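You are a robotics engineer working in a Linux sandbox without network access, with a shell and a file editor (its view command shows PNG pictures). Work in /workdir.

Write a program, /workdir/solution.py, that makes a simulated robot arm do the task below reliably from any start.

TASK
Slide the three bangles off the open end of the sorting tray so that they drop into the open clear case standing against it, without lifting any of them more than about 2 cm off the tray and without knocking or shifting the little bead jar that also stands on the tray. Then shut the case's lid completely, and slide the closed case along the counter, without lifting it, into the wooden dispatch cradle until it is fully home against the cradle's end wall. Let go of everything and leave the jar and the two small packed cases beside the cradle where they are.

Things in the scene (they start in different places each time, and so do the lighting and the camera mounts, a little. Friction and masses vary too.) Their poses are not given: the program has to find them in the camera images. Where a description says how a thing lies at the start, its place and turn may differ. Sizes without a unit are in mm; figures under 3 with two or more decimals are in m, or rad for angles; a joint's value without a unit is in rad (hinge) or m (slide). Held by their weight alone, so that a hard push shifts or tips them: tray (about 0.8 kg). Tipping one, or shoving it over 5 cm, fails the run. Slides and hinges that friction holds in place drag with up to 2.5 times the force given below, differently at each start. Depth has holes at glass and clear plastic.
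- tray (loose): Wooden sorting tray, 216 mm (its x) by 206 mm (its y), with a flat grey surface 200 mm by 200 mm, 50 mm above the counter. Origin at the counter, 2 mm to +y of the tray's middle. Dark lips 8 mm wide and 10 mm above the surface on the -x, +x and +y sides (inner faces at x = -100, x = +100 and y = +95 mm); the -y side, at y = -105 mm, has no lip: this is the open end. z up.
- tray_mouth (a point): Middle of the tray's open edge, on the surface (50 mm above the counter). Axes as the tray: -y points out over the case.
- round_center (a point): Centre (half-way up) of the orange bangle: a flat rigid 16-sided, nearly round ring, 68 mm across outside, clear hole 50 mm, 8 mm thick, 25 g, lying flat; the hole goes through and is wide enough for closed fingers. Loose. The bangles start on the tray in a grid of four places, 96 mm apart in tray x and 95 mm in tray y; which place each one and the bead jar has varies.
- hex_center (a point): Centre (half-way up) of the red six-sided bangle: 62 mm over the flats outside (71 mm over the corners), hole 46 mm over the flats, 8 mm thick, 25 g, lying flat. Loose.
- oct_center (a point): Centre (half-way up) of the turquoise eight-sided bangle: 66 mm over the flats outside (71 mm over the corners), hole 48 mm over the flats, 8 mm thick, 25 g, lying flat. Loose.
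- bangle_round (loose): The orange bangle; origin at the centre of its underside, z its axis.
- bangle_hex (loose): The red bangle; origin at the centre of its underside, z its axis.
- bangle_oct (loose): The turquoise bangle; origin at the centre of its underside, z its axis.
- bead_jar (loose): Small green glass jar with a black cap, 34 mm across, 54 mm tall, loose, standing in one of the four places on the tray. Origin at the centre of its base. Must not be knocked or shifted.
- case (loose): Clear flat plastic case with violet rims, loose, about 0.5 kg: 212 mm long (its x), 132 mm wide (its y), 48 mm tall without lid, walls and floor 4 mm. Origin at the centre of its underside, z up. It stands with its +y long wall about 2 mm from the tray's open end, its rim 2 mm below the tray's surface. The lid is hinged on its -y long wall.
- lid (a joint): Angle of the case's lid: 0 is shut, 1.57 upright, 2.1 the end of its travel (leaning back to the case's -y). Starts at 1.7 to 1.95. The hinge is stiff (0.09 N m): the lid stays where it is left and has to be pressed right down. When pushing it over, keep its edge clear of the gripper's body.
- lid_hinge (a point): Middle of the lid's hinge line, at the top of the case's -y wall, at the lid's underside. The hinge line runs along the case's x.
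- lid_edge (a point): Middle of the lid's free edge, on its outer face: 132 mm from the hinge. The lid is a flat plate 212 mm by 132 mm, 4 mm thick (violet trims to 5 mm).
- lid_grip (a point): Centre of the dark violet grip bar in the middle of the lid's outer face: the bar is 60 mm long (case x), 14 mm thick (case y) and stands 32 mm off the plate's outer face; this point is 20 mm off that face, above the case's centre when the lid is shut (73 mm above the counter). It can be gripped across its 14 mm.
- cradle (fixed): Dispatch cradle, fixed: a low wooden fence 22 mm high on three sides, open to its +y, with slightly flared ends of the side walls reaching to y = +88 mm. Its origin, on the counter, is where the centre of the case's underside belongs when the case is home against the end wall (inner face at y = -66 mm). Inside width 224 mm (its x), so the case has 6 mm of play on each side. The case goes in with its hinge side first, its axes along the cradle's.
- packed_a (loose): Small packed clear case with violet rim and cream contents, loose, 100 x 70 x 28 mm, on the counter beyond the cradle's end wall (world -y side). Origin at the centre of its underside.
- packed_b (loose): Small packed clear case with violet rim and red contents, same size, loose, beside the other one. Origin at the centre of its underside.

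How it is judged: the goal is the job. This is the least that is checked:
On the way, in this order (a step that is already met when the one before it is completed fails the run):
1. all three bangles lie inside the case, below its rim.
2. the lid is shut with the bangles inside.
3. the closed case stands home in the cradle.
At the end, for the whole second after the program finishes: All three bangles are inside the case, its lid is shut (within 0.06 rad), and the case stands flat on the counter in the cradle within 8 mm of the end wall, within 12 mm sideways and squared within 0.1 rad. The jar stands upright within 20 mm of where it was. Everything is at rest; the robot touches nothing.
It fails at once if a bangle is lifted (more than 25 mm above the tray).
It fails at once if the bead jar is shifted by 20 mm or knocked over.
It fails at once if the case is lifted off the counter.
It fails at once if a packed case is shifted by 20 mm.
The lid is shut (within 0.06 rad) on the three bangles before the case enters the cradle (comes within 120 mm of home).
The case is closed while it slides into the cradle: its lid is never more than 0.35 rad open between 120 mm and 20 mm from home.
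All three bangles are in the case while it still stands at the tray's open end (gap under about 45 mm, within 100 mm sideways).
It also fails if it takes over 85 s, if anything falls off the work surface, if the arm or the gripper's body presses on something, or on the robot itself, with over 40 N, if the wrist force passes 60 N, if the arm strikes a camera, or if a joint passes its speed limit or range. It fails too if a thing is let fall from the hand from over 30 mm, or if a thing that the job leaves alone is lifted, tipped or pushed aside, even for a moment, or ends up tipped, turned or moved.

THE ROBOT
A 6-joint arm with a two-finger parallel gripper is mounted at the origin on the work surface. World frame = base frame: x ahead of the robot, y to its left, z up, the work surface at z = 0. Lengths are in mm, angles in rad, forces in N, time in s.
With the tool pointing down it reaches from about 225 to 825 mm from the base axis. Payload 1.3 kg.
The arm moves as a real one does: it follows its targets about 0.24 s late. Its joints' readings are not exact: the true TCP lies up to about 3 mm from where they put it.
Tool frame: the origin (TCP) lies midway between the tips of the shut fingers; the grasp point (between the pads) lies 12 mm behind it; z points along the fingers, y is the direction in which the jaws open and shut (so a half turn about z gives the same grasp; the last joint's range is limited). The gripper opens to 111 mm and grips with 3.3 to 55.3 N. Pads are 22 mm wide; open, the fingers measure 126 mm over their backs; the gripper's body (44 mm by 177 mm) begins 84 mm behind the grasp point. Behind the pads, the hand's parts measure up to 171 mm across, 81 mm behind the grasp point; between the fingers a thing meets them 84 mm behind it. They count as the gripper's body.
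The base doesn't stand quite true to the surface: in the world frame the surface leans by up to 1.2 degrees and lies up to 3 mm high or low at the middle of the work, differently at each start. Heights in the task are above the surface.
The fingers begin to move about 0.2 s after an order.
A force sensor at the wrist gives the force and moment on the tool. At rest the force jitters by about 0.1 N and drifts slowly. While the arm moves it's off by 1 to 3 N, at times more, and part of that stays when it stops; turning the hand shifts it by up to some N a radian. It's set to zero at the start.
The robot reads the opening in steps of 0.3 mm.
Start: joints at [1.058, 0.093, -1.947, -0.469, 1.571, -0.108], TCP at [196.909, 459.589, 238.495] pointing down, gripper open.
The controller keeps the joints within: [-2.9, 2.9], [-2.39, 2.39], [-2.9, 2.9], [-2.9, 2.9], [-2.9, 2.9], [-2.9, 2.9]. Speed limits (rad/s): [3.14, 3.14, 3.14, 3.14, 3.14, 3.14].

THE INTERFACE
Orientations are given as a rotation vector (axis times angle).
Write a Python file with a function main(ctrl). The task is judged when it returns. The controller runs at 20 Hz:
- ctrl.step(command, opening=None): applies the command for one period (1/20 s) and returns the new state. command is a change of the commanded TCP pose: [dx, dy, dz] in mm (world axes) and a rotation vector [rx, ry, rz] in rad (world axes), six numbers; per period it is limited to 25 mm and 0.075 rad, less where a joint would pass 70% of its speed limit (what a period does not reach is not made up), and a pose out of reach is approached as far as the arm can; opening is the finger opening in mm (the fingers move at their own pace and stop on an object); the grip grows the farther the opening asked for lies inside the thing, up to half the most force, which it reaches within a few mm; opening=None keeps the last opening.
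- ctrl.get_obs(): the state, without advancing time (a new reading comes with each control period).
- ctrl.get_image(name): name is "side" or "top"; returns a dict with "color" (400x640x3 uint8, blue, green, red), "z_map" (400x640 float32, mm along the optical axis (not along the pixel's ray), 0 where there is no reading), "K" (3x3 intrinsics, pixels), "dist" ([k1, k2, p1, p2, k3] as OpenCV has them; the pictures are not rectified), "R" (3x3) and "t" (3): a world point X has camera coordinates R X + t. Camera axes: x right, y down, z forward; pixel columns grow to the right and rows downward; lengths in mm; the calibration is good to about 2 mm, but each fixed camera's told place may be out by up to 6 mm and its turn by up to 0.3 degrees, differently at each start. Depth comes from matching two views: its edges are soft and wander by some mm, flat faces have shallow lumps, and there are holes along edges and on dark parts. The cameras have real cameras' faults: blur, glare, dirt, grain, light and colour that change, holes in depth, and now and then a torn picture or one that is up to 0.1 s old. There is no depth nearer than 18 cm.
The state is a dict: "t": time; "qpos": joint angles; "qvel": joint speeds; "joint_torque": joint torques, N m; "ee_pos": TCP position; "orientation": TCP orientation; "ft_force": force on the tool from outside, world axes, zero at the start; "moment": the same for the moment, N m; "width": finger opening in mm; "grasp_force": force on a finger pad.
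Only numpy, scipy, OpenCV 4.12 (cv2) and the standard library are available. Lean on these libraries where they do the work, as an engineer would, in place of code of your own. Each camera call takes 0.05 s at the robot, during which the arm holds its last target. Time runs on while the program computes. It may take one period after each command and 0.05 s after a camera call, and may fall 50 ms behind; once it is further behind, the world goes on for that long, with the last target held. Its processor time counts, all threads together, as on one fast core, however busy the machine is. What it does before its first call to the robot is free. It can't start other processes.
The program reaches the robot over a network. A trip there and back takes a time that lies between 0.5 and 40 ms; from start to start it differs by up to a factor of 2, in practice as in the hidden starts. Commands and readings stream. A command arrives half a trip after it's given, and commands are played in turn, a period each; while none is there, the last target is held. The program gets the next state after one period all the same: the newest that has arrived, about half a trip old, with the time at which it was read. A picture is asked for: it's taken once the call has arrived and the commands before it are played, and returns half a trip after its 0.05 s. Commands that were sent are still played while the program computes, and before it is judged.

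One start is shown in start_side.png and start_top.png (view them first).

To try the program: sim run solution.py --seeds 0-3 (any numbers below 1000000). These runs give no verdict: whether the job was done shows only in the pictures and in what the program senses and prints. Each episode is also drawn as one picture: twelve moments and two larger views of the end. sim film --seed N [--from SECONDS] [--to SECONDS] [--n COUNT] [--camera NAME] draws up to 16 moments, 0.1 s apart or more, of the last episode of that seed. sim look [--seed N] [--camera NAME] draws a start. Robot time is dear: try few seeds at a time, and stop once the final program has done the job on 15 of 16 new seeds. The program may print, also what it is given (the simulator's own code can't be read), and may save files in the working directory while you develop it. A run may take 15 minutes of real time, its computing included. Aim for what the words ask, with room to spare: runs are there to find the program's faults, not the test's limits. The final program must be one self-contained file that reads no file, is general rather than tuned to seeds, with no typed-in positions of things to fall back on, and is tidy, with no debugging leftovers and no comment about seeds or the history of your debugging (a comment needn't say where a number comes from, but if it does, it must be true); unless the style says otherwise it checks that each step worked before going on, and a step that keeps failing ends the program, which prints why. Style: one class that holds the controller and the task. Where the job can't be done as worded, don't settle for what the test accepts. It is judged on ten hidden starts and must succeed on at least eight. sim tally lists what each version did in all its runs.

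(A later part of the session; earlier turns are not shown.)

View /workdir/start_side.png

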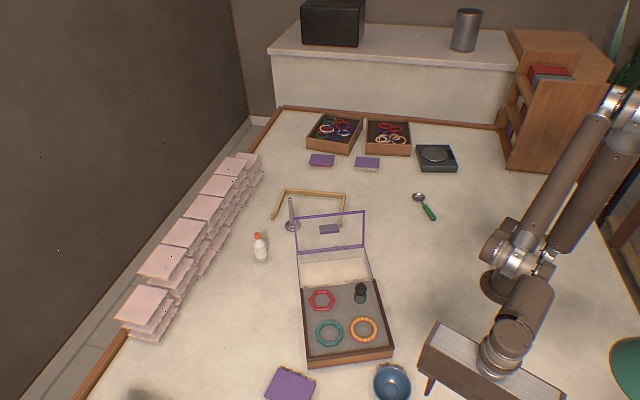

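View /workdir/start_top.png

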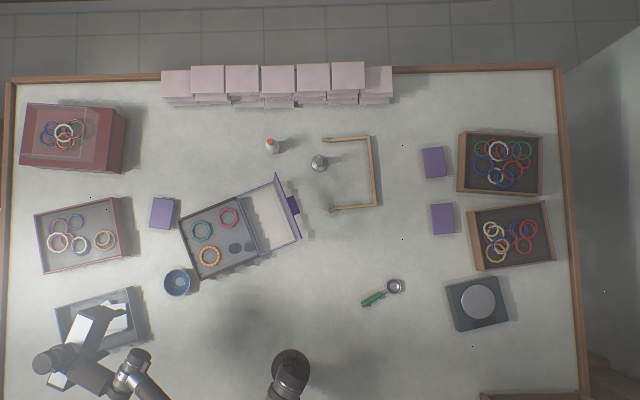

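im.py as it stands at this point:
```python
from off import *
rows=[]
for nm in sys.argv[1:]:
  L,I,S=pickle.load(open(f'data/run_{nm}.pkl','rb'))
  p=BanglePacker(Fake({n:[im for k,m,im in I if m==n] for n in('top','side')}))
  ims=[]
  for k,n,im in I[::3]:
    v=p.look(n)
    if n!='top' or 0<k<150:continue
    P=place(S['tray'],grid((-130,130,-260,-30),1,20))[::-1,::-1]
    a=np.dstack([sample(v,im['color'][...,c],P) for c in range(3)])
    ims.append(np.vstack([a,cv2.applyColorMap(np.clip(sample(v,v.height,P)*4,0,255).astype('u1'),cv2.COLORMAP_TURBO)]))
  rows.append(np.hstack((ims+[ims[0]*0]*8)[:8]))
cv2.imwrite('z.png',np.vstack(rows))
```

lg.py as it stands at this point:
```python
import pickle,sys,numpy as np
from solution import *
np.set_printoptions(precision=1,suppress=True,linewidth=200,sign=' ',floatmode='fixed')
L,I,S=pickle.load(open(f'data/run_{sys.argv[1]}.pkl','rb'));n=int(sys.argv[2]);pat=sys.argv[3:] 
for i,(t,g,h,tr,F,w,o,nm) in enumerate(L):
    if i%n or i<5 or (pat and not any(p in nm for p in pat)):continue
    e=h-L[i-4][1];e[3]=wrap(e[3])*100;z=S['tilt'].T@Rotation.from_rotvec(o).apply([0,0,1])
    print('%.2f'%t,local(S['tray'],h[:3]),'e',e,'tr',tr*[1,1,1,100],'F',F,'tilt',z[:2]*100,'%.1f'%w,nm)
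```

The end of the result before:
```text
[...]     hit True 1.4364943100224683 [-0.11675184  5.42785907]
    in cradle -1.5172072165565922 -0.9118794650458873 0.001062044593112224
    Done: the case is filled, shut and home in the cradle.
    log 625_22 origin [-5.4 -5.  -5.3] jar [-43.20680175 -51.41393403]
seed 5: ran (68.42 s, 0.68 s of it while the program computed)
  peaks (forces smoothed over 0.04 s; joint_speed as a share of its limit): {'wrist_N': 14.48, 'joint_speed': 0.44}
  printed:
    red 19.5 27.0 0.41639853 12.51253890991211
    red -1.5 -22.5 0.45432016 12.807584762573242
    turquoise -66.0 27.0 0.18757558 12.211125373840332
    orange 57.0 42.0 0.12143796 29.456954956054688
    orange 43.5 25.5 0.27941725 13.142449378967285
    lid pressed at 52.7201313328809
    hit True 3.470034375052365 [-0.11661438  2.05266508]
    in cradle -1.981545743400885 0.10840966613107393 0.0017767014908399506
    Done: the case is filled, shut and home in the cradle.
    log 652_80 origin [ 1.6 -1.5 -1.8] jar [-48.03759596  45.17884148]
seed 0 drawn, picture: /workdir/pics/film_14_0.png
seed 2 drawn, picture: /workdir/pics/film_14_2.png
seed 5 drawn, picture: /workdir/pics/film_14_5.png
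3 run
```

```bash
cd /workdir; sim tally | tail -3; python3 im.py 453_108 573_47 625_22 652_80; python3 lg.py 453_108 3 lay_flat | cut -c1-150 | sed -n 1,60p;  python3 lg.py 625_22 4 shove | cut -c1-130; python3 lg.py 652_80 3 drop_bangle/move | cut -c1-130 | awk '$0~/ 5[0-9]\.[0-9]\] e/'
```

View /workdir/z.png

```text
version 5, lean.py: 1 runs, on seeds 4; peak wrist force 12 N, highest fall 5 mm, largest shift of a thing to be left alone 0 mm
version 6, dev.py: 3 runs, on seeds 0,2,5; peak wrist force 15 N, highest fall 8 mm, largest shift of a thing to be left alone 1 mm
The program as it stands hasn't run.
28.32 [ -0.4  65.3 130.9] e [-0.4  0.2  0.9  0.2] tr [ 0.0  0.0  0.0  0.0] F [ 0.4 -0.7 -0.1] tilt [ 0.1  0.3] 0.3 fill_case/lay_flat/move
28.47 [ -0.3  65.1 130.3] e [-0.3  0.0  0.3  0.2] tr [ 0.0  0.0  0.0  0.0] F [ 0.1 -0.0  0.2] tilt [ 0.0  0.2] 0.3 fill_case/lay_flat/move
28.62 [   1.6   57.0  130.4] e [ 1.6  1.5  0.6  0.4] tr [ 0.0  0.0  0.0  0.0] F [-0.1  0.6  0.0] tilt [ 0.0  0.1] 0.3 fill_case/lay_flat/move
28.77 [   0.8   35.4  127.1] e [ 0.9  3.0 -2.1  0.2] tr [ 0.0  0.0  0.0  0.0] F [-0.0  0.2 -0.2] tilt [-0.6 -0.1] 0.3 fill_case/lay_flat/move
28.92 [   1.1    6.2  126.4] e [ 1.1  6.4 -2.0  0.1] tr [ 0.0  0.0  0.0  0.0] F [ 0.5  0.6  0.1] tilt [-0.6 -0.1] 0.3 fill_case/lay_flat/move
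29.07 [  0.9 -25.4 125.7] e [ 1.2  7.3 -1.8  0.0] tr [ 0.0  0.0  0.0  0.0] F [ 0.2  0.1 -0.1] tilt [-0.5 -0.0] 0.3 fill_case/lay_flat/move
29.22 [  0.5 -57.7 125.0] e [ 1.2  7.5 -1.7  0.0] tr [ 0.0  0.0  0.0  0.0] F [-0.3 -0.3 -0.2] tilt [-0.5 -0.0] 0.3 fill_case/lay_flat/move
29.37 [  0.2 -90.1 125.8] e [ 1.2  7.6 -0.0 -0.1] tr [ 0.0  0.0  0.0  0.0] F [ 0.2 -0.5  0.1] tilt [ 0.1 -0.2] 0.3 fill_case/lay_flat/move
29.52 [  -0.2 -120.5  119.1] e [ 2.0  1.3  2.3 -1.0] tr [ 0.0  0.0  0.0  0.0] F [ 0.6 -1.2  0.3] tilt [ 0.5 -1.2] 0.3 fill_case/lay_flat/move
29.67 [  -0.8 -132.5   99.8] e [ 1.8 -0.6  5.6 -0.9] tr [ 0.0  0.0  0.0  0.0] F [ 0.8 -0.3 -0.1] tilt [ 0.4 -1.0] 0.3 fill_case/lay_flat/move
29.82 [  -1.4 -136.5   79.7] e [ 1.7 -4.3  8.4 -0.9] tr [ 0.0  0.0  0.0  0.0] F [ 0.8 -0.5  0.1] tilt [ 0.1 -0.8] 0.3 fill_case/lay_flat/move
29.97 [  -1.9 -137.4   68.6] e [ 1.3 -5.3  6.6 -0.7] tr [ 0.0  0.0  0.0  0.0] F [ 0.3 -0.5 -0.0] tilt [ 0.1 -1.0] 0.3 fill_case/lay_flat/move
30.12 [  -2.3 -136.1   64.4] e [ 0.7 -4.0  2.4 -0.7] tr [ 0.0  0.0  0.0  0.0] F [ 0.1 -0.5  0.1] tilt [ 0.1 -0.4] 0.3 fill_case/lay_flat/press_down/ho
30.27 [  -2.6 -135.1   62.9] e [ 0.3 -3.0  0.9 -0.5] tr [ 0.0  0.0  0.0  0.0] F [ 0.6 -0.2  0.1] tilt [ 0.1 -0.3] 0.3 fill_case/lay_flat/press_down/mo
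30.42 [  -2.5 -133.5   62.3] e [ 0.2 -1.4  0.3 -0.2] tr [ 0.0  0.0  0.0  0.0] F [ 0.5 -0.1 -0.1] tilt [ 0.1 -0.2] 0.3 fill_case/lay_flat/press_down/mo
30.57 [  -2.4 -132.5   60.1] e [ 0.2 -0.5 -0.2 -0.1] tr [ 0.0  0.0  0.0  0.0] F [ 0.5 -0.3  0.3] tilt [ 0.0 -0.1] 0.3 fill_case/lay_flat/press_down/mo
30.72 [  -2.4 -132.1   55.8] e [ 0.1 -0.1  0.7  0.0] tr [ 0.0  0.0  0.0  0.0] F [ 0.2 -0.2  0.2] tilt [-0.0 -0.1] 0.3 fill_case/lay_flat/press_down/mo
30.87 [  -2.5 -132.0   50.9] e [ 0.0  0.0  1.0  0.0] tr [ 0.0  0.0  0.0  0.0] F [ 0.3 -0.2  0.4] tilt [-0.0 -0.0] 0.3 fill_case/lay_flat/press_down/mo
31.02 [  -2.4 -132.0   45.8] e [ 0.0  0.1  1.0  0.0] tr [ 0.0  0.0  0.0  0.0] F [ 0.1 -0.3 -0.3] tilt [-0.0 -0.0] 0.3 fill_case/lay_flat/press_down/mo
31.17 [  -2.4 -131.9   40.7] e [ 0.0  0.1  1.1  0.0] tr [ 0.0  0.0  0.0  0.0] F [ 0.4 -0.4  0.2] tilt [-0.0 -0.0] 0.3 fill_case/lay_flat/press_down/mo
31.32 [  -2.4 -131.9   35.6] e [ 0.1  0.2  1.1  0.0] tr [ 0.0  0.0  0.0  0.0] F [ 0.3 -0.4  0.2] tilt [ 0.0 -0.0] 0.3 fill_case/lay_flat/press_down/mo
31.47 [  -2.4 -131.8   30.4] e [ 0.1  0.2  1.1  0.0] tr [ 0.0  0.0  0.0  0.0] F [ 0.2 -0.0  0.1] tilt [ 0.0 -0.0] 0.3 fill_case/lay_flat/press_down/mo
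31.62 [  -2.4 -131.8   25.3] e [ 0.1  0.2  1.1  0.1] tr [ 0.0  0.0  0.0  0.0] F [ 0.4 -0.3  0.2] tilt [ 0.0 -0.0] 0.3 fill_case/lay_flat/press_down/mo
31.77 [  -2.4 -131.8   20.1] e [ 0.1  0.2  1.1  0.1] tr [ 0.0  0.0  0.0  0.0] F [ 0.2 -0.0  0.2] tilt [ 0.0 -0.0] 0.3 fill_case/lay_flat/press_down/mo
31.92 [  -2.4 -131.7   15.0] e [ 0.1  0.3  1.1  0.1] tr [ 0.0  0.0  0.0  0.0] F [ 0.3 -0.3  0.0] tilt [ 0.0 -0.0] 0.3 fill_case/lay_flat/press_down/mo
32.07 [  -0.2 -132.5   12.8] e [ 2.3 -0.2  4.1 -1.2] tr [ 0.0  0.0  0.0  0.0] F [-1.9  0.2  8.8] tilt [ 0.8 -0.2] 0.3 fill_case/lay_flat/press_down/ho
32.22 [  -0.3 -132.5   12.9] e [ 2.2 -0.2 -2.5 -1.3] tr [ 0.0  0.0  0.0  0.0] F [ 0.3 -0.2  7.4] tilt [ 0.7 -0.2] 0.3 fill_case/lay_flat/press_down/ho
32.37 [  -1.2 -132.2   13.1] e [ 1.3 -0.0 -2.3  0.2] tr [ 0.0  0.0  0.2  0.0] F [ 1.7 -0.5  5.0] tilt [ 0.4 -0.1] 0.3 fill_case/lay_flat/move
32.52 [  -2.5 -131.9   13.2] e [-0.1  0.1 -2.2  0.2] tr [ 0.0  0.0  0.7  0.0] F [ 1.2 -0.3  3.2] tilt [-0.1 -0.0] 0.3 fill_case/lay_flat/move
32.67 [  -4.0 -131.7   13.6] e [-2.1  4.1 -1.8  0.7] tr [ 0.0  0.0  1.2  0.0] F [ 1.1 -0.1  1.4] tilt [-0.6  0.7] 0.3 fill_case/lay_flat/move
32.82 [  -4.7 -140.0   14.2] e [-3.2  7.3 -1.2  0.9] tr [ 0.0  0.0  1.6  0.0] F [-0.1 -0.1  0.3] tilt [-0.8  0.7] 0.3 fill_case/lay_flat/move
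32.97 [  -4.2 -157.4   16.1] e [-2.0  1.8  0.7 -0.0] tr [ 0.0  0.0  1.8  0.0] F [-0.5 -0.5  0.1] tilt [-0.5 -0.2] 0.3 fill_case/lay_flat/move
33.12 [  -3.2 -171.5   18.1] e [-0.8 -0.4  2.7 -0.6] tr [ 0.0  0.0  1.4  0.0] F [ 0.2 -0.5 -0.0] tilt [ 0.1 -0.1] 0.3 fill_case/lay_flat/move
33.27 [  -1.9 -180.6   19.7] e [ 0.3  1.1  4.3 -0.4] tr [ 0.0  0.0  0.9  0.0] F [ 0.3 -0.7  0.4] tilt [ 0.6 -0.4] 0.3 fill_case/lay_flat/rise/move
33.42 [  -2.3 -182.9   18.2] e [ 0.0  0.2  2.8 -0.2] tr [ 0.0  0.0  0.7  0.0] F [ 0.5 -0.1 -0.2] tilt [ 0.3 -0.3] 0.3 fill_case/lay_flat/rise/move
33.57 [  -4.5 -182.1   18.4] e [-2.3  0.6 -1.7 -0.0] tr [ 0.0  0.0  0.5  0.0] F [-0.2  0.1 -1.3] tilt [-1.0  0.1] 0.3 fill_case/lay_flat/rise/move
33.72 [  -3.6 -182.5   35.1] e [-1.4  0.4 -3.8  0.0] tr [ 0.0  0.0  0.4  0.0] F [ 0.8 -0.2  0.2] tilt [-0.9  0.2] 0.3 fill_case/lay_flat/rise/move
33.87 [  -2.9 -182.9   62.0] e [-0.6  0.0 -8.2  0.0] tr [ 0.0  0.0  0.3  0.0] F [ 0.9  0.4 -0.2] tilt [-0.7  0.1] 0.3 fill_case/lay_flat/rise/move
34.02 [  -2.3 -183.4   90.6] e [  0.1  -0.3 -10.9   0.0] tr [ 0.0  0.0  0.2  0.0] F [ 0.3 -0.6 -0.3] tilt [-0.5  0.1] 0.3 fill_case/lay_flat/rise/move
34.17 [  -2.5 -183.5  110.6] e [-0.1 -0.5 -9.7  0.0] tr [ 0.0  0.0  0.2  0.0] F [ 0.5 -0.3 -0.2] tilt [-0.4  0.0] 0.3 fill_case/lay_flat/step_back_and
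34.32 [  -3.3 -183.0  119.6] e [-1.0 -0.1 -5.4 -0.3] tr [ 0.0  0.0  0.2  0.0] F [ 0.6 -1.0  0.1] tilt [-0.4 -0.0] 0.3 fill_case/lay_flat/step_back_and
34.47 [  -1.1 -171.8  124.8] e [ 1.3 -1.2 -0.4 -0.4] tr [ 0.0  0.0  0.1  0.0] F [ 0.2 -1.0 -0.6] tilt [ 0.1 -0.1] 0.3 fill_case/lay_flat/step_back_and
34.62 [   1.6 -143.9  128.0] e [ 4.1 -4.2  2.2 -0.3] tr [ 0.0  0.0  0.1  0.0] F [ 0.8 -0.2  0.8] tilt [ 0.6 -0.1] 0.3 fill_case/lay_flat/step_back_and
34.77 [   2.7 -104.7  129.1] e [ 5.4 -8.6  2.3 -0.2] tr [ 0.0  0.0  0.1  0.0] F [-0.2  0.0 -0.6] tilt [ 0.6 -0.0] 0.3 fill_case/lay_flat/step_back_and
34.92 [  3.6 -61.9 130.1] e [ 5.9 -9.5  2.4 -0.1] tr [ 0.0  0.0  0.1  0.0] F [-0.0 -0.6 -0.2] tilt [ 0.7  0.0] 0.3 fill_case/lay_flat/step_back_and_lo
35.07 [  1.7 -18.2 129.6] e [ 3.7 -9.8  1.1 -0.0] tr [ 0.0  0.0  0.0  0.0] F [ 0.1 -0.2 -0.3] tilt [ 0.3  0.1] 0.3 fill_case/lay_flat/step_back_and_lo
35.22 [   0.0   24.2  132.0] e [ 1.5 -9.4  2.6  0.6] tr [ 0.0  0.0  0.0  0.0] F [ 0.6 -0.4  0.3] tilt [ 0.6  0.2] 0.3 fill_case/lay_flat/step_back_and
35.37 [ -0.9  53.1 133.1] e [-0.1 -5.7  3.2  0.9] tr [ 0.0  0.0  0.0  0.0] F [-0.4 -0.2 -0.3] tilt [ 0.5  0.6] 0.3 fill_case/lay_flat/step_back_and_lo
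52.62 [  -9.6 -169.9   61.2] e [ 1.1  2.9  0.2  0.5] tr [-0.1 -0.2  0.0 -0.0] F [-0.3  0.8  1.0] tilt [ 0.4  1.0] 14.0 dispatch/sl
52.83 [  -9.2 -171.3   61.3] e [ 1.0  1.4  0.9  0.2] tr [-0.4 -1.1  0.0 -0.2] F [-0.5  1.3  1.9] tilt [ 0.5  0.8] 14.0 dispatch/sl
53.02 [  -8.9 -173.1   61.2] e [ 0.8 -0.5  1.5 -0.1] tr [-0.7 -1.2  0.0 -0.2] F [ 0.3  1.2  3.6] tilt [ 0.6  0.5] 14.0 dispatch/sl
53.23 [  -9.0 -173.8   60.9] e [ 0.4 -1.0  1.5 -0.2] tr [-0.9 -1.0  0.0 -0.2] F [ 1.0  1.6  4.5] tilt [ 0.5  0.2] 14.0 dispatch/sl
53.42 [  -9.1 -174.0   61.0] e [ 0.3 -1.2  1.6 -0.2] tr [-1.1 -0.6  0.0 -0.1] F [ 1.6  1.3  5.7] tilt [ 0.6  0.0] 14.0 dispatch/sl
53.62 [  -9.6 -176.8   60.9] e [ 2.3  1.5  1.3 -0.6] tr [-1.1 -0.3  0.0 -0.1] F [  0.6   3.7  10.3] tilt [ 0.8  0.2] 14.0 dispatch
53.83 [ -11.6 -183.8   60.9] e [ 3.6  1.7  0.7 -0.3] tr [-1.8 -0.4  0.0  0.0] F [  2.3   2.6  11.2] tilt [ 1.0  0.0] 14.0 dispatch
54.02 [ -17.4 -192.3   61.0] e [ 2.0  0.5 -0.7 -0.2] tr [-2.2 -0.3  0.0  0.1] F [ 2.4  1.6  9.3] tilt [ 0.7  0.0] 14.0 dispatch/sl
54.23 [ -24.0 -198.7   61.1] e [ 1.1  0.1 -1.8 -0.3] tr [-2.1 -0.1  0.0  0.2] F [ 2.2  0.7  7.1] tilt [ 0.3  0.1] 13.7 dispatch/sl
54.42 [ -31.2 -203.2   61.1] e [ 1.0 -0.5 -2.7 -0.5] tr [-1.8  0.0  0.0  0.2] F [ 2.3  0.3  6.1] tilt [ 0.1  0.1] 13.7 dispatch/sl
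54.62 [ -38.8 -206.1   61.2] e [ 1.0 -0.9 -3.1 -0.7] tr [-1.5  0.3  0.0  0.2] F [ 1.9 -0.1  5.4] tilt [-0.1  0.1] 13.7 dispatch/sl
54.83 [ -46.7 -208.7   61.3] e [ 0.6 -0.6 -3.3 -0.5] tr [-1.1  0.6  0.0  0.3] F [ 1.7  0.2  4.1] tilt [-0.3  0.1] 13.7 dispatch/sl
55.02 [ -55.3 -211.6   61.4] e [-1.1  0.9 -3.4 -0.5] tr [-0.5  0.7  0.0  0.1] F [ 0.7  0.4  0.8] tilt [-0.8  0.2] 13.7 dispatch/sl
55.23 [ -60.3 -215.9   61.5] e [-0.7  1.4 -3.1 -0.7] tr [ 0.4  0.5  0.0 -0.0] F [ 0.2 -0.2 -2.2] tilt [-0.9  0.2] 13.7 dispatch/sl
55.42 [ -63.5 -221.2   61.6] e [ 0.7  1.4 -2.0 -0.8] tr [ 0.9  0.4  0.0 -0.1] F [ 0.2  0.4 -3.2] tilt [-0.6  0.2] 13.7 dispatch/sl
55.62 [ -66.7 -227.3   61.6] e [ 1.8  1.3 -0.6 -0.9] tr [ 1.1  0.3  0.0 -0.1] F [ 0.3  0.3 -2.4] tilt [-0.2  0.1] 13.7 dispatch/sl
55.83 [ -69.9 -234.1   61.7] e [ 2.7  1.2  0.9 -0.5] tr [ 0.9  0.3  0.0 -0.0] F [ 0.6  1.1  0.5] tilt [ 0.2  0.0] 13.7 dispatch/sl
56.02 [ -73.3 -241.6   61.6] e [ 3.1  0.9  2.0 -0.1] tr [ 0.5  0.4  0.0  0.0] F [ 0.6  0.8  2.6] tilt [ 0.5 -0.2] 13.7 dispatch/sl
56.23 [ -76.3 -249.0   61.6] e [ 3.1  1.2  2.6  0.1] tr [-0.1  0.6  0.0  0.0] F [ 1.3  2.4  5.6] tilt [ 0.7 -0.2] 13.7 dispatch/sl
56.42 [ -78.3 -257.1   61.6] e [ 2.3  1.6  2.6  0.1] tr [-0.7  0.7  0.0 -0.0] F [ 0.7  2.4  6.3] tilt [ 0.8 -0.2] 13.7 dispatch/sl
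56.62 [ -79.1 -265.3   61.6] e [ 0.4  2.3  2.3  0.1] tr [-1.0  0.8  0.0 -0.1] F [ 0.5  2.2  6.1] tilt [ 0.7 -0.3] 13.7 dispatch/sl
56.83 [ -79.7 -273.1   61.7] e [-1.9  3.4  2.0  0.0] tr [-0.8  0.5  0.0 -0.1] F [ 0.7  2.0  3.8] tilt [ 0.5 -0.2] 13.7 dispatch/sl
57.02 [ -76.6 -282.2   61.7] e [-1.4  2.1  1.6 -0.1] tr [-0.0  0.2  0.0 -0.1] F [-0.8  1.4  2.1] tilt [ 0.2 -0.2] 13.7 dispatch/sl
57.23 [ -71.4 -290.3   61.6] e [ 1.5  1.1  2.0 -0.0] tr [ 0.1  0.3  0.0 -0.0] F [-0.6  2.1  5.0] tilt [ 0.5 -0.2] 13.7 dispatch/sl
57.42 [ -69.4 -297.8   61.6] e [ 1.6  1.8  2.1  0.1] tr [-0.4  0.6  0.0 -0.0] F [ 0.1  2.2  5.7] tilt [ 0.6 -0.2] 13.7 dispatch/sl
57.62 [ -68.3 -305.9   61.6] e [ 0.6  2.0  1.8  0.0] tr [-0.8  0.6  0.0 -0.1] F [ 0.1  1.9  5.9] tilt [ 0.5 -0.2] 13.7 dispatch/sl
57.83 [ -66.5 -314.1   61.6] e [ 0.2  2.0  1.5  0.0] tr [-0.9  0.7  0.0 -0.1] F [-0.1  2.3  4.9] tilt [ 0.4 -0.2] 13.7 dispatch/sl
58.02 [ -64.4 -322.2   61.6] e [ 0.2  2.0  1.2 -0.0] tr [-0.9  0.7  0.0 -0.1] F [-0.3  2.0  4.8] tilt [ 0.4 -0.1] 13.7 dispatch/sl
58.23 [ -62.4 -330.2   61.6] e [ 0.1  2.0  1.0 -0.0] tr [-0.9  0.7  0.0 -0.1] F [-0.2  1.8  4.8] tilt [ 0.3 -0.1] 13.7 dispatch/sl
58.42 [ -60.3 -338.3   61.6] e [-0.0  2.0  0.8 -0.0] tr [-0.8  0.7  0.0 -0.1] F [-0.1  2.1  5.4] tilt [ 0.3 -0.1] 13.7 dispatch/sl
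58.62 [ -58.2 -346.4   61.6] e [-0.0  2.0  0.7 -0.0] tr [-0.8  0.7  0.0 -0.1] F [-0.2  2.2  5.0] tilt [ 0.2 -0.1] 13.7 dispatch/sl
58.83 [ -56.2 -354.5   61.6] e [-0.1  2.0  0.4 -0.0] tr [-0.7  0.7  0.0 -0.1] F [-0.1  2.7  4.9] tilt [ 0.2 -0.0] 13.7 dispatch/sl
59.02 [ -54.1 -362.6   61.6] e [-0.2  2.1  0.3 -0.0] tr [-0.6  0.7  0.0 -0.0] F [-0.2  2.0  4.8] tilt [ 0.1 -0.0] 13.7 dispatch/sl
59.23 [ -52.0 -370.6   61.6] e [-0.2  2.1  0.1 -0.0] tr [-0.5  0.7  0.0 -0.0] F [-0.3  1.9  4.9] tilt [ 0.1 -0.0] 13.7 dispatch/sl
59.42 [ -49.8 -378.7   61.6] e [-0.2  2.1 -0.0 -0.0] tr [-0.4  0.7  0.0 -0.0] F [-0.4  1.8  4.4] tilt [ 0.0  0.0] 13.7 dispatch/sl
59.62 [ -47.8 -386.7   61.5] e [-0.2  2.1 -0.2 -0.0] tr [-0.3  0.7  0.0 -0.0] F [-0.3  2.0  4.4] tilt [-0.0  0.0] 13.7 dispatch/sl
59.83 [ -45.6 -394.8   61.5] e [-0.2  2.1 -0.3 -0.0] tr [-0.1  0.7  0.0 -0.0] F [-0.5  1.5  4.0] tilt [-0.1  0.0] 13.7 dispatch/sl
60.02 [ -44.1 -400.7   61.5] e [-0.3  2.3 -0.3 -0.0] tr [-0.1  0.5  0.0 -0.0] F [-0.3  2.0  3.3] tilt [-0.1  0.0] 13.7 dispatch/sl
60.23 [ -43.2 -403.9   61.5] e [-0.3  1.2 -0.2 -0.0] tr [-0.1  0.4  0.0 -0.0] F [-0.3  2.1  3.5] tilt [-0.1  0.0] 13.7 dispatch/sl
60.42 [ -42.3 -406.7   61.5] e [-0.2  1.1 -0.1  0.2] tr [-0.1  0.3  0.0 -0.0] F [-0.6  2.4  4.1] tilt [-0.0  0.1] 13.7 dispatch/sl
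11.03 [ 46.6 -57.1  53.4] e [ 0.0 -0.1  0.4  0.0] tr [ 0.0  0.0 -0.1  0.0] F [-0.1  0.1  0.1] tilt [ 0.0 -0.0] 0.3 fill_case/drop_
11.18 [ 46.3 -57.2  52.9] e [-0.3 -0.1 -0.1 -0.0] tr [ 0.0  0.0 -0.2  0.0] F [ 0.0  0.1  0.1] tilt [ 0.0  0.2] 0.3 fill_case/drop_
11.47 [ 44.0 -71.1  50.0] e [ 1.2  5.0 -3.0  0.2] tr [ 0.0  0.0  0.8  0.0] F [ 0.6  2.5  1.9] tilt [-0.2  0.8] 0.3 fill_case/drop_
11.62 [ 41.9 -87.2  50.2] e [-0.9  0.9 -2.8 -0.1] tr [ 0.0  0.0  1.5  0.0] F [ 0.2 -0.2  0.1] tilt [-0.9 -0.3] 0.3 fill_case/drop_
11.78 [  41.9 -100.2   53.4] e [-0.1 -0.9  0.4 -0.2] tr [ 0.0  0.0  2.0  0.0] F [ 0.0 -0.3  0.0] tilt [-0.5 -0.8] 0.3 fill_case/dr
11.93 [  40.8 -108.9   54.8] e [ 0.8  1.8  1.8 -0.1] tr [ 0.0  0.0  1.7  0.0] F [ 0.4  0.1  0.1] tilt [-0.1  0.1] 0.3 fill_case/dr
12.07 [  40.1 -119.2   54.2] e [ 1.0  3.1  1.2 -0.0] tr [ 0.0  0.0  1.3  0.0] F [ 0.1  0.7 -0.3] tilt [ 0.0  0.5] 0.3 fill_case/dr
12.22 [  40.0 -131.3   53.7] e [ 0.8  2.6  0.7 -0.0] tr [ 0.0  0.0  1.1  0.0] F [ 0.5  0.1  0.5] tilt [-0.0  0.2] 0.3 fill_case/dr
12.38 [  40.1 -143.0   53.7] e [ 0.8  2.5  0.7 -0.0] tr [ 0.0  0.0  0.9  0.0] F [ 0.3 -0.2  0.2] tilt [ 0.0  0.1] 0.3 fill_case/dr
12.53 [  40.1 -154.7   53.6] e [ 0.8  2.5  0.6 -0.0] tr [ 0.0  0.0  0.7  0.0] F [ 0.2 -0.4 -0.2] tilt [-0.0 -0.0] 0.3 fill_case/dr
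24.27 [-50.9 -55.7  53.5] e [ 0.0 -0.2  0.5  0.0] tr [ 0.0  0.0 -0.1  0.0] F [-0.1 -0.4  0.2] tilt [-0.0 -0.0] 0.3 fill_case/drop_
24.42 [-51.0 -55.7  53.1] e [-0.0 -0.2  0.1  0.0] tr [ 0.0  0.0 -0.2  0.0] F [ 0.1 -0.4 -0.2] tilt [ 0.0  0.0] 0.3 fill_case/drop_
24.57 [-52.1 -58.4  51.6] e [-0.5  1.2 -1.4  0.1] tr [ 0.0  0.0 -0.1  0.0] F [ 0.2 -0.1 -0.3] tilt [-0.2  0.7] 0.3 fill_case/drop_
24.72 [-52.0 -66.9  50.5] e [ 1.2  4.1 -2.5  0.1] tr [ 0.0  0.0  0.4  0.0] F [ 1.3  1.8  2.4] tilt [-0.1  0.9] 0.3 fill_case/drop_
24.87 [-53.8 -80.6  50.5] e [-0.3  2.4 -2.5  0.0] tr [ 0.0  0.0  1.0  0.0] F [ 0.4 -0.9  0.2] tilt [-0.7  0.0] 0.3 fill_case/drop_
25.02 [-54.0 -94.1  52.5] e [-0.3  0.5 -0.5 -0.1] tr [ 0.0  0.0  1.5  0.0] F [ 0.2  0.0  0.3] tilt [-0.5 -0.4] 0.3 fill_case/drop_
25.17 [ -54.4 -104.6   54.2] e [ 0.5  1.6  1.2 -0.1] tr [ 0.0  0.0  1.5  0.0] F [ 0.1 -0.3 -0.2] tilt [-0.2 -0.1] 0.3 fill_case/dr
25.32 [ -54.8 -115.5   54.2] e [ 0.8  2.4  1.2 -0.0] tr [ 0.0  0.0  1.1  0.0] F [ 0.1  0.0 -0.1] tilt [-0.1  0.2] 0.3 fill_case/dr
25.47 [ -55.0 -127.1   53.7] e [ 0.8  2.6  0.7 -0.0] tr [ 0.0  0.0  0.9  0.0] F [ 0.4  0.1 -0.2] tilt [-0.0  0.2] 0.3 fill_case/dr
25.62 [ -54.9 -139.0   53.6] e [ 0.8  2.4  0.6 -0.0] tr [ 0.0  0.0  0.7  0.0] F [-0.2  0.0  0.1] tilt [ 0.0  0.1] 0.3 fill_case/dr
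25.77 [ -54.9 -150.7   53.5] e [ 0.8  2.4  0.5 -0.0] tr [ 0.0  0.0  0.6  0.0] F [ 0.2 -0.0  0.2] tilt [ 0.0  0.0] 0.3 fill_case/dr
30.28 [ 33.0  40.4  53.5] e [ 0.0 -0.1  0.5  0.0] tr [ 0.0  0.0 -0.1  0.0] F [ 0.2 -0.0  0.0] tilt [ 0.0 -0.0] 0.3 fill_case/drop_
30.43 [ 33.1  40.3  53.1] e [ 0.0 -0.3  0.1 -0.0] tr [ 0.0  0.0 -0.2  0.0] F [ 0.2  0.2  0.1] tilt [ 0.0  0.0] 0.3 fill_case/drop_
30.58 [ 32.7  37.8  51.6] e [-0.5  1.5 -1.4  0.1] tr [ 0.0  0.0 -0.1  0.0] F [ 0.6  0.7  0.5] tilt [-0.2  0.8] 0.3 fill_case/drop_
31.03 [38.1 -0.3 51.4] e [-0.8 -1.2 -1.6 -0.2] tr [ 0.0  0.0  1.9  0.0] F [ 0.3 -0.4  0.2] tilt [-0.7 -0.9] 0.3 fill_case/drop_ban
31.18 [40.0 -9.7 54.5] e [ 0.1  1.1  1.5 -0.1] tr [ 0.0  0.0  2.0  0.0] F [ 0.3 -0.2  0.1] tilt [-0.2 -0.3] 0.3 fill_case/drop_ban
31.33 [ 41.3 -19.4  54.7] e [ 0.3  3.2  1.7 -0.0] tr [ 0.0  0.0  1.6  0.0] F [ 0.6  0.0  0.2] tilt [-0.1  0.4] 0.3 fill_case/drop_
31.48 [ 43.1 -31.4  54.0] e [ 0.4  3.0  1.0 -0.0] tr [ 0.0  0.0  1.2  0.0] F [ 0.3  0.1  0.1] tilt [-0.0  0.3] 0.3 fill_case/drop_
31.63 [ 44.9 -43.4  53.8] e [ 0.4  2.8  0.8  0.0] tr [ 0.0  0.0  1.0  0.0] F [-0.2  0.0 -0.2] tilt [ 0.0  0.1] 0.3 fill_case/drop_
31.78 [ 46.7 -55.4  53.7] e [ 0.5  2.7  0.7 -0.0] tr [ 0.0  0.0  0.8  0.0] F [-0.2 -0.4 -0.2] tilt [ 0.0  0.1] 0.3 fill_case/drop_
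31.93 [ 48.3 -67.2  53.6] e [ 0.5  2.6  0.6  0.0] tr [ 0.0  0.0  0.7  0.0] F [ 0.5  0.3 -0.0] tilt [ 0.0  0.0] 0.3 fill_case/drop_
32.08 [ 50.0 -79.1  53.4] e [ 0.5  2.6  0.4  0.0] tr [ 0.0  0.0  0.5  0.0] F [-0.3 -0.2 -0.2] tilt [ 0.0  0.0] 0.3 fill_case/drop_
32.23 [ 51.7 -91.0  53.4] e [ 0.5  2.5  0.4  0.0] tr [ 0.0  0.0  0.4  0.0] F [ 0.5  0.6 -0.1] tilt [ 0.0  0.0] 0.3 fill_case/drop_
32.38 [  53.4 -102.9   53.3] e [ 0.4  2.5  0.3 -0.0] tr [ 0.0  0.0  0.3  0.0] F [ 0.3 -0.1 -0.3] tilt [ 0.0  0.0] 0.3 fill_case/dr
32.53 [  54.5 -114.7   53.2] e [ 0.3  2.5  0.2 -0.0] tr [ 0.0  0.0  0.3  0.0] F [ 0.3 -0.0  0.5] tilt [-0.0 -0.0] 0.3 fill_case/dr
32.68 [  54.8 -126.7   53.1] e [ 0.5  2.4  0.1 -0.0] tr [ 0.0  0.0  0.2  0.0] F [-0.0  0.0  0.2] tilt [-0.0 -0.0] 0.3 fill_case/dr
32.83 [  55.1 -138.7   53.2] e [ 0.7  2.3  0.2 -0.0] tr [ 0.0  0.0  0.2  0.0] F [ 0.6 -0.1 -0.2] tilt [ 0.0 -0.0] 0.3 fill_case/dr
32.98 [  55.1 -150.6   53.2] e [ 0.8  2.4  0.2 -0.0] tr [ 0.0  0.0  0.2  0.0] F [ 0.2  0.0  0.5] tilt [ 0.0 -0.0] 0.3 fill_case/dr
```

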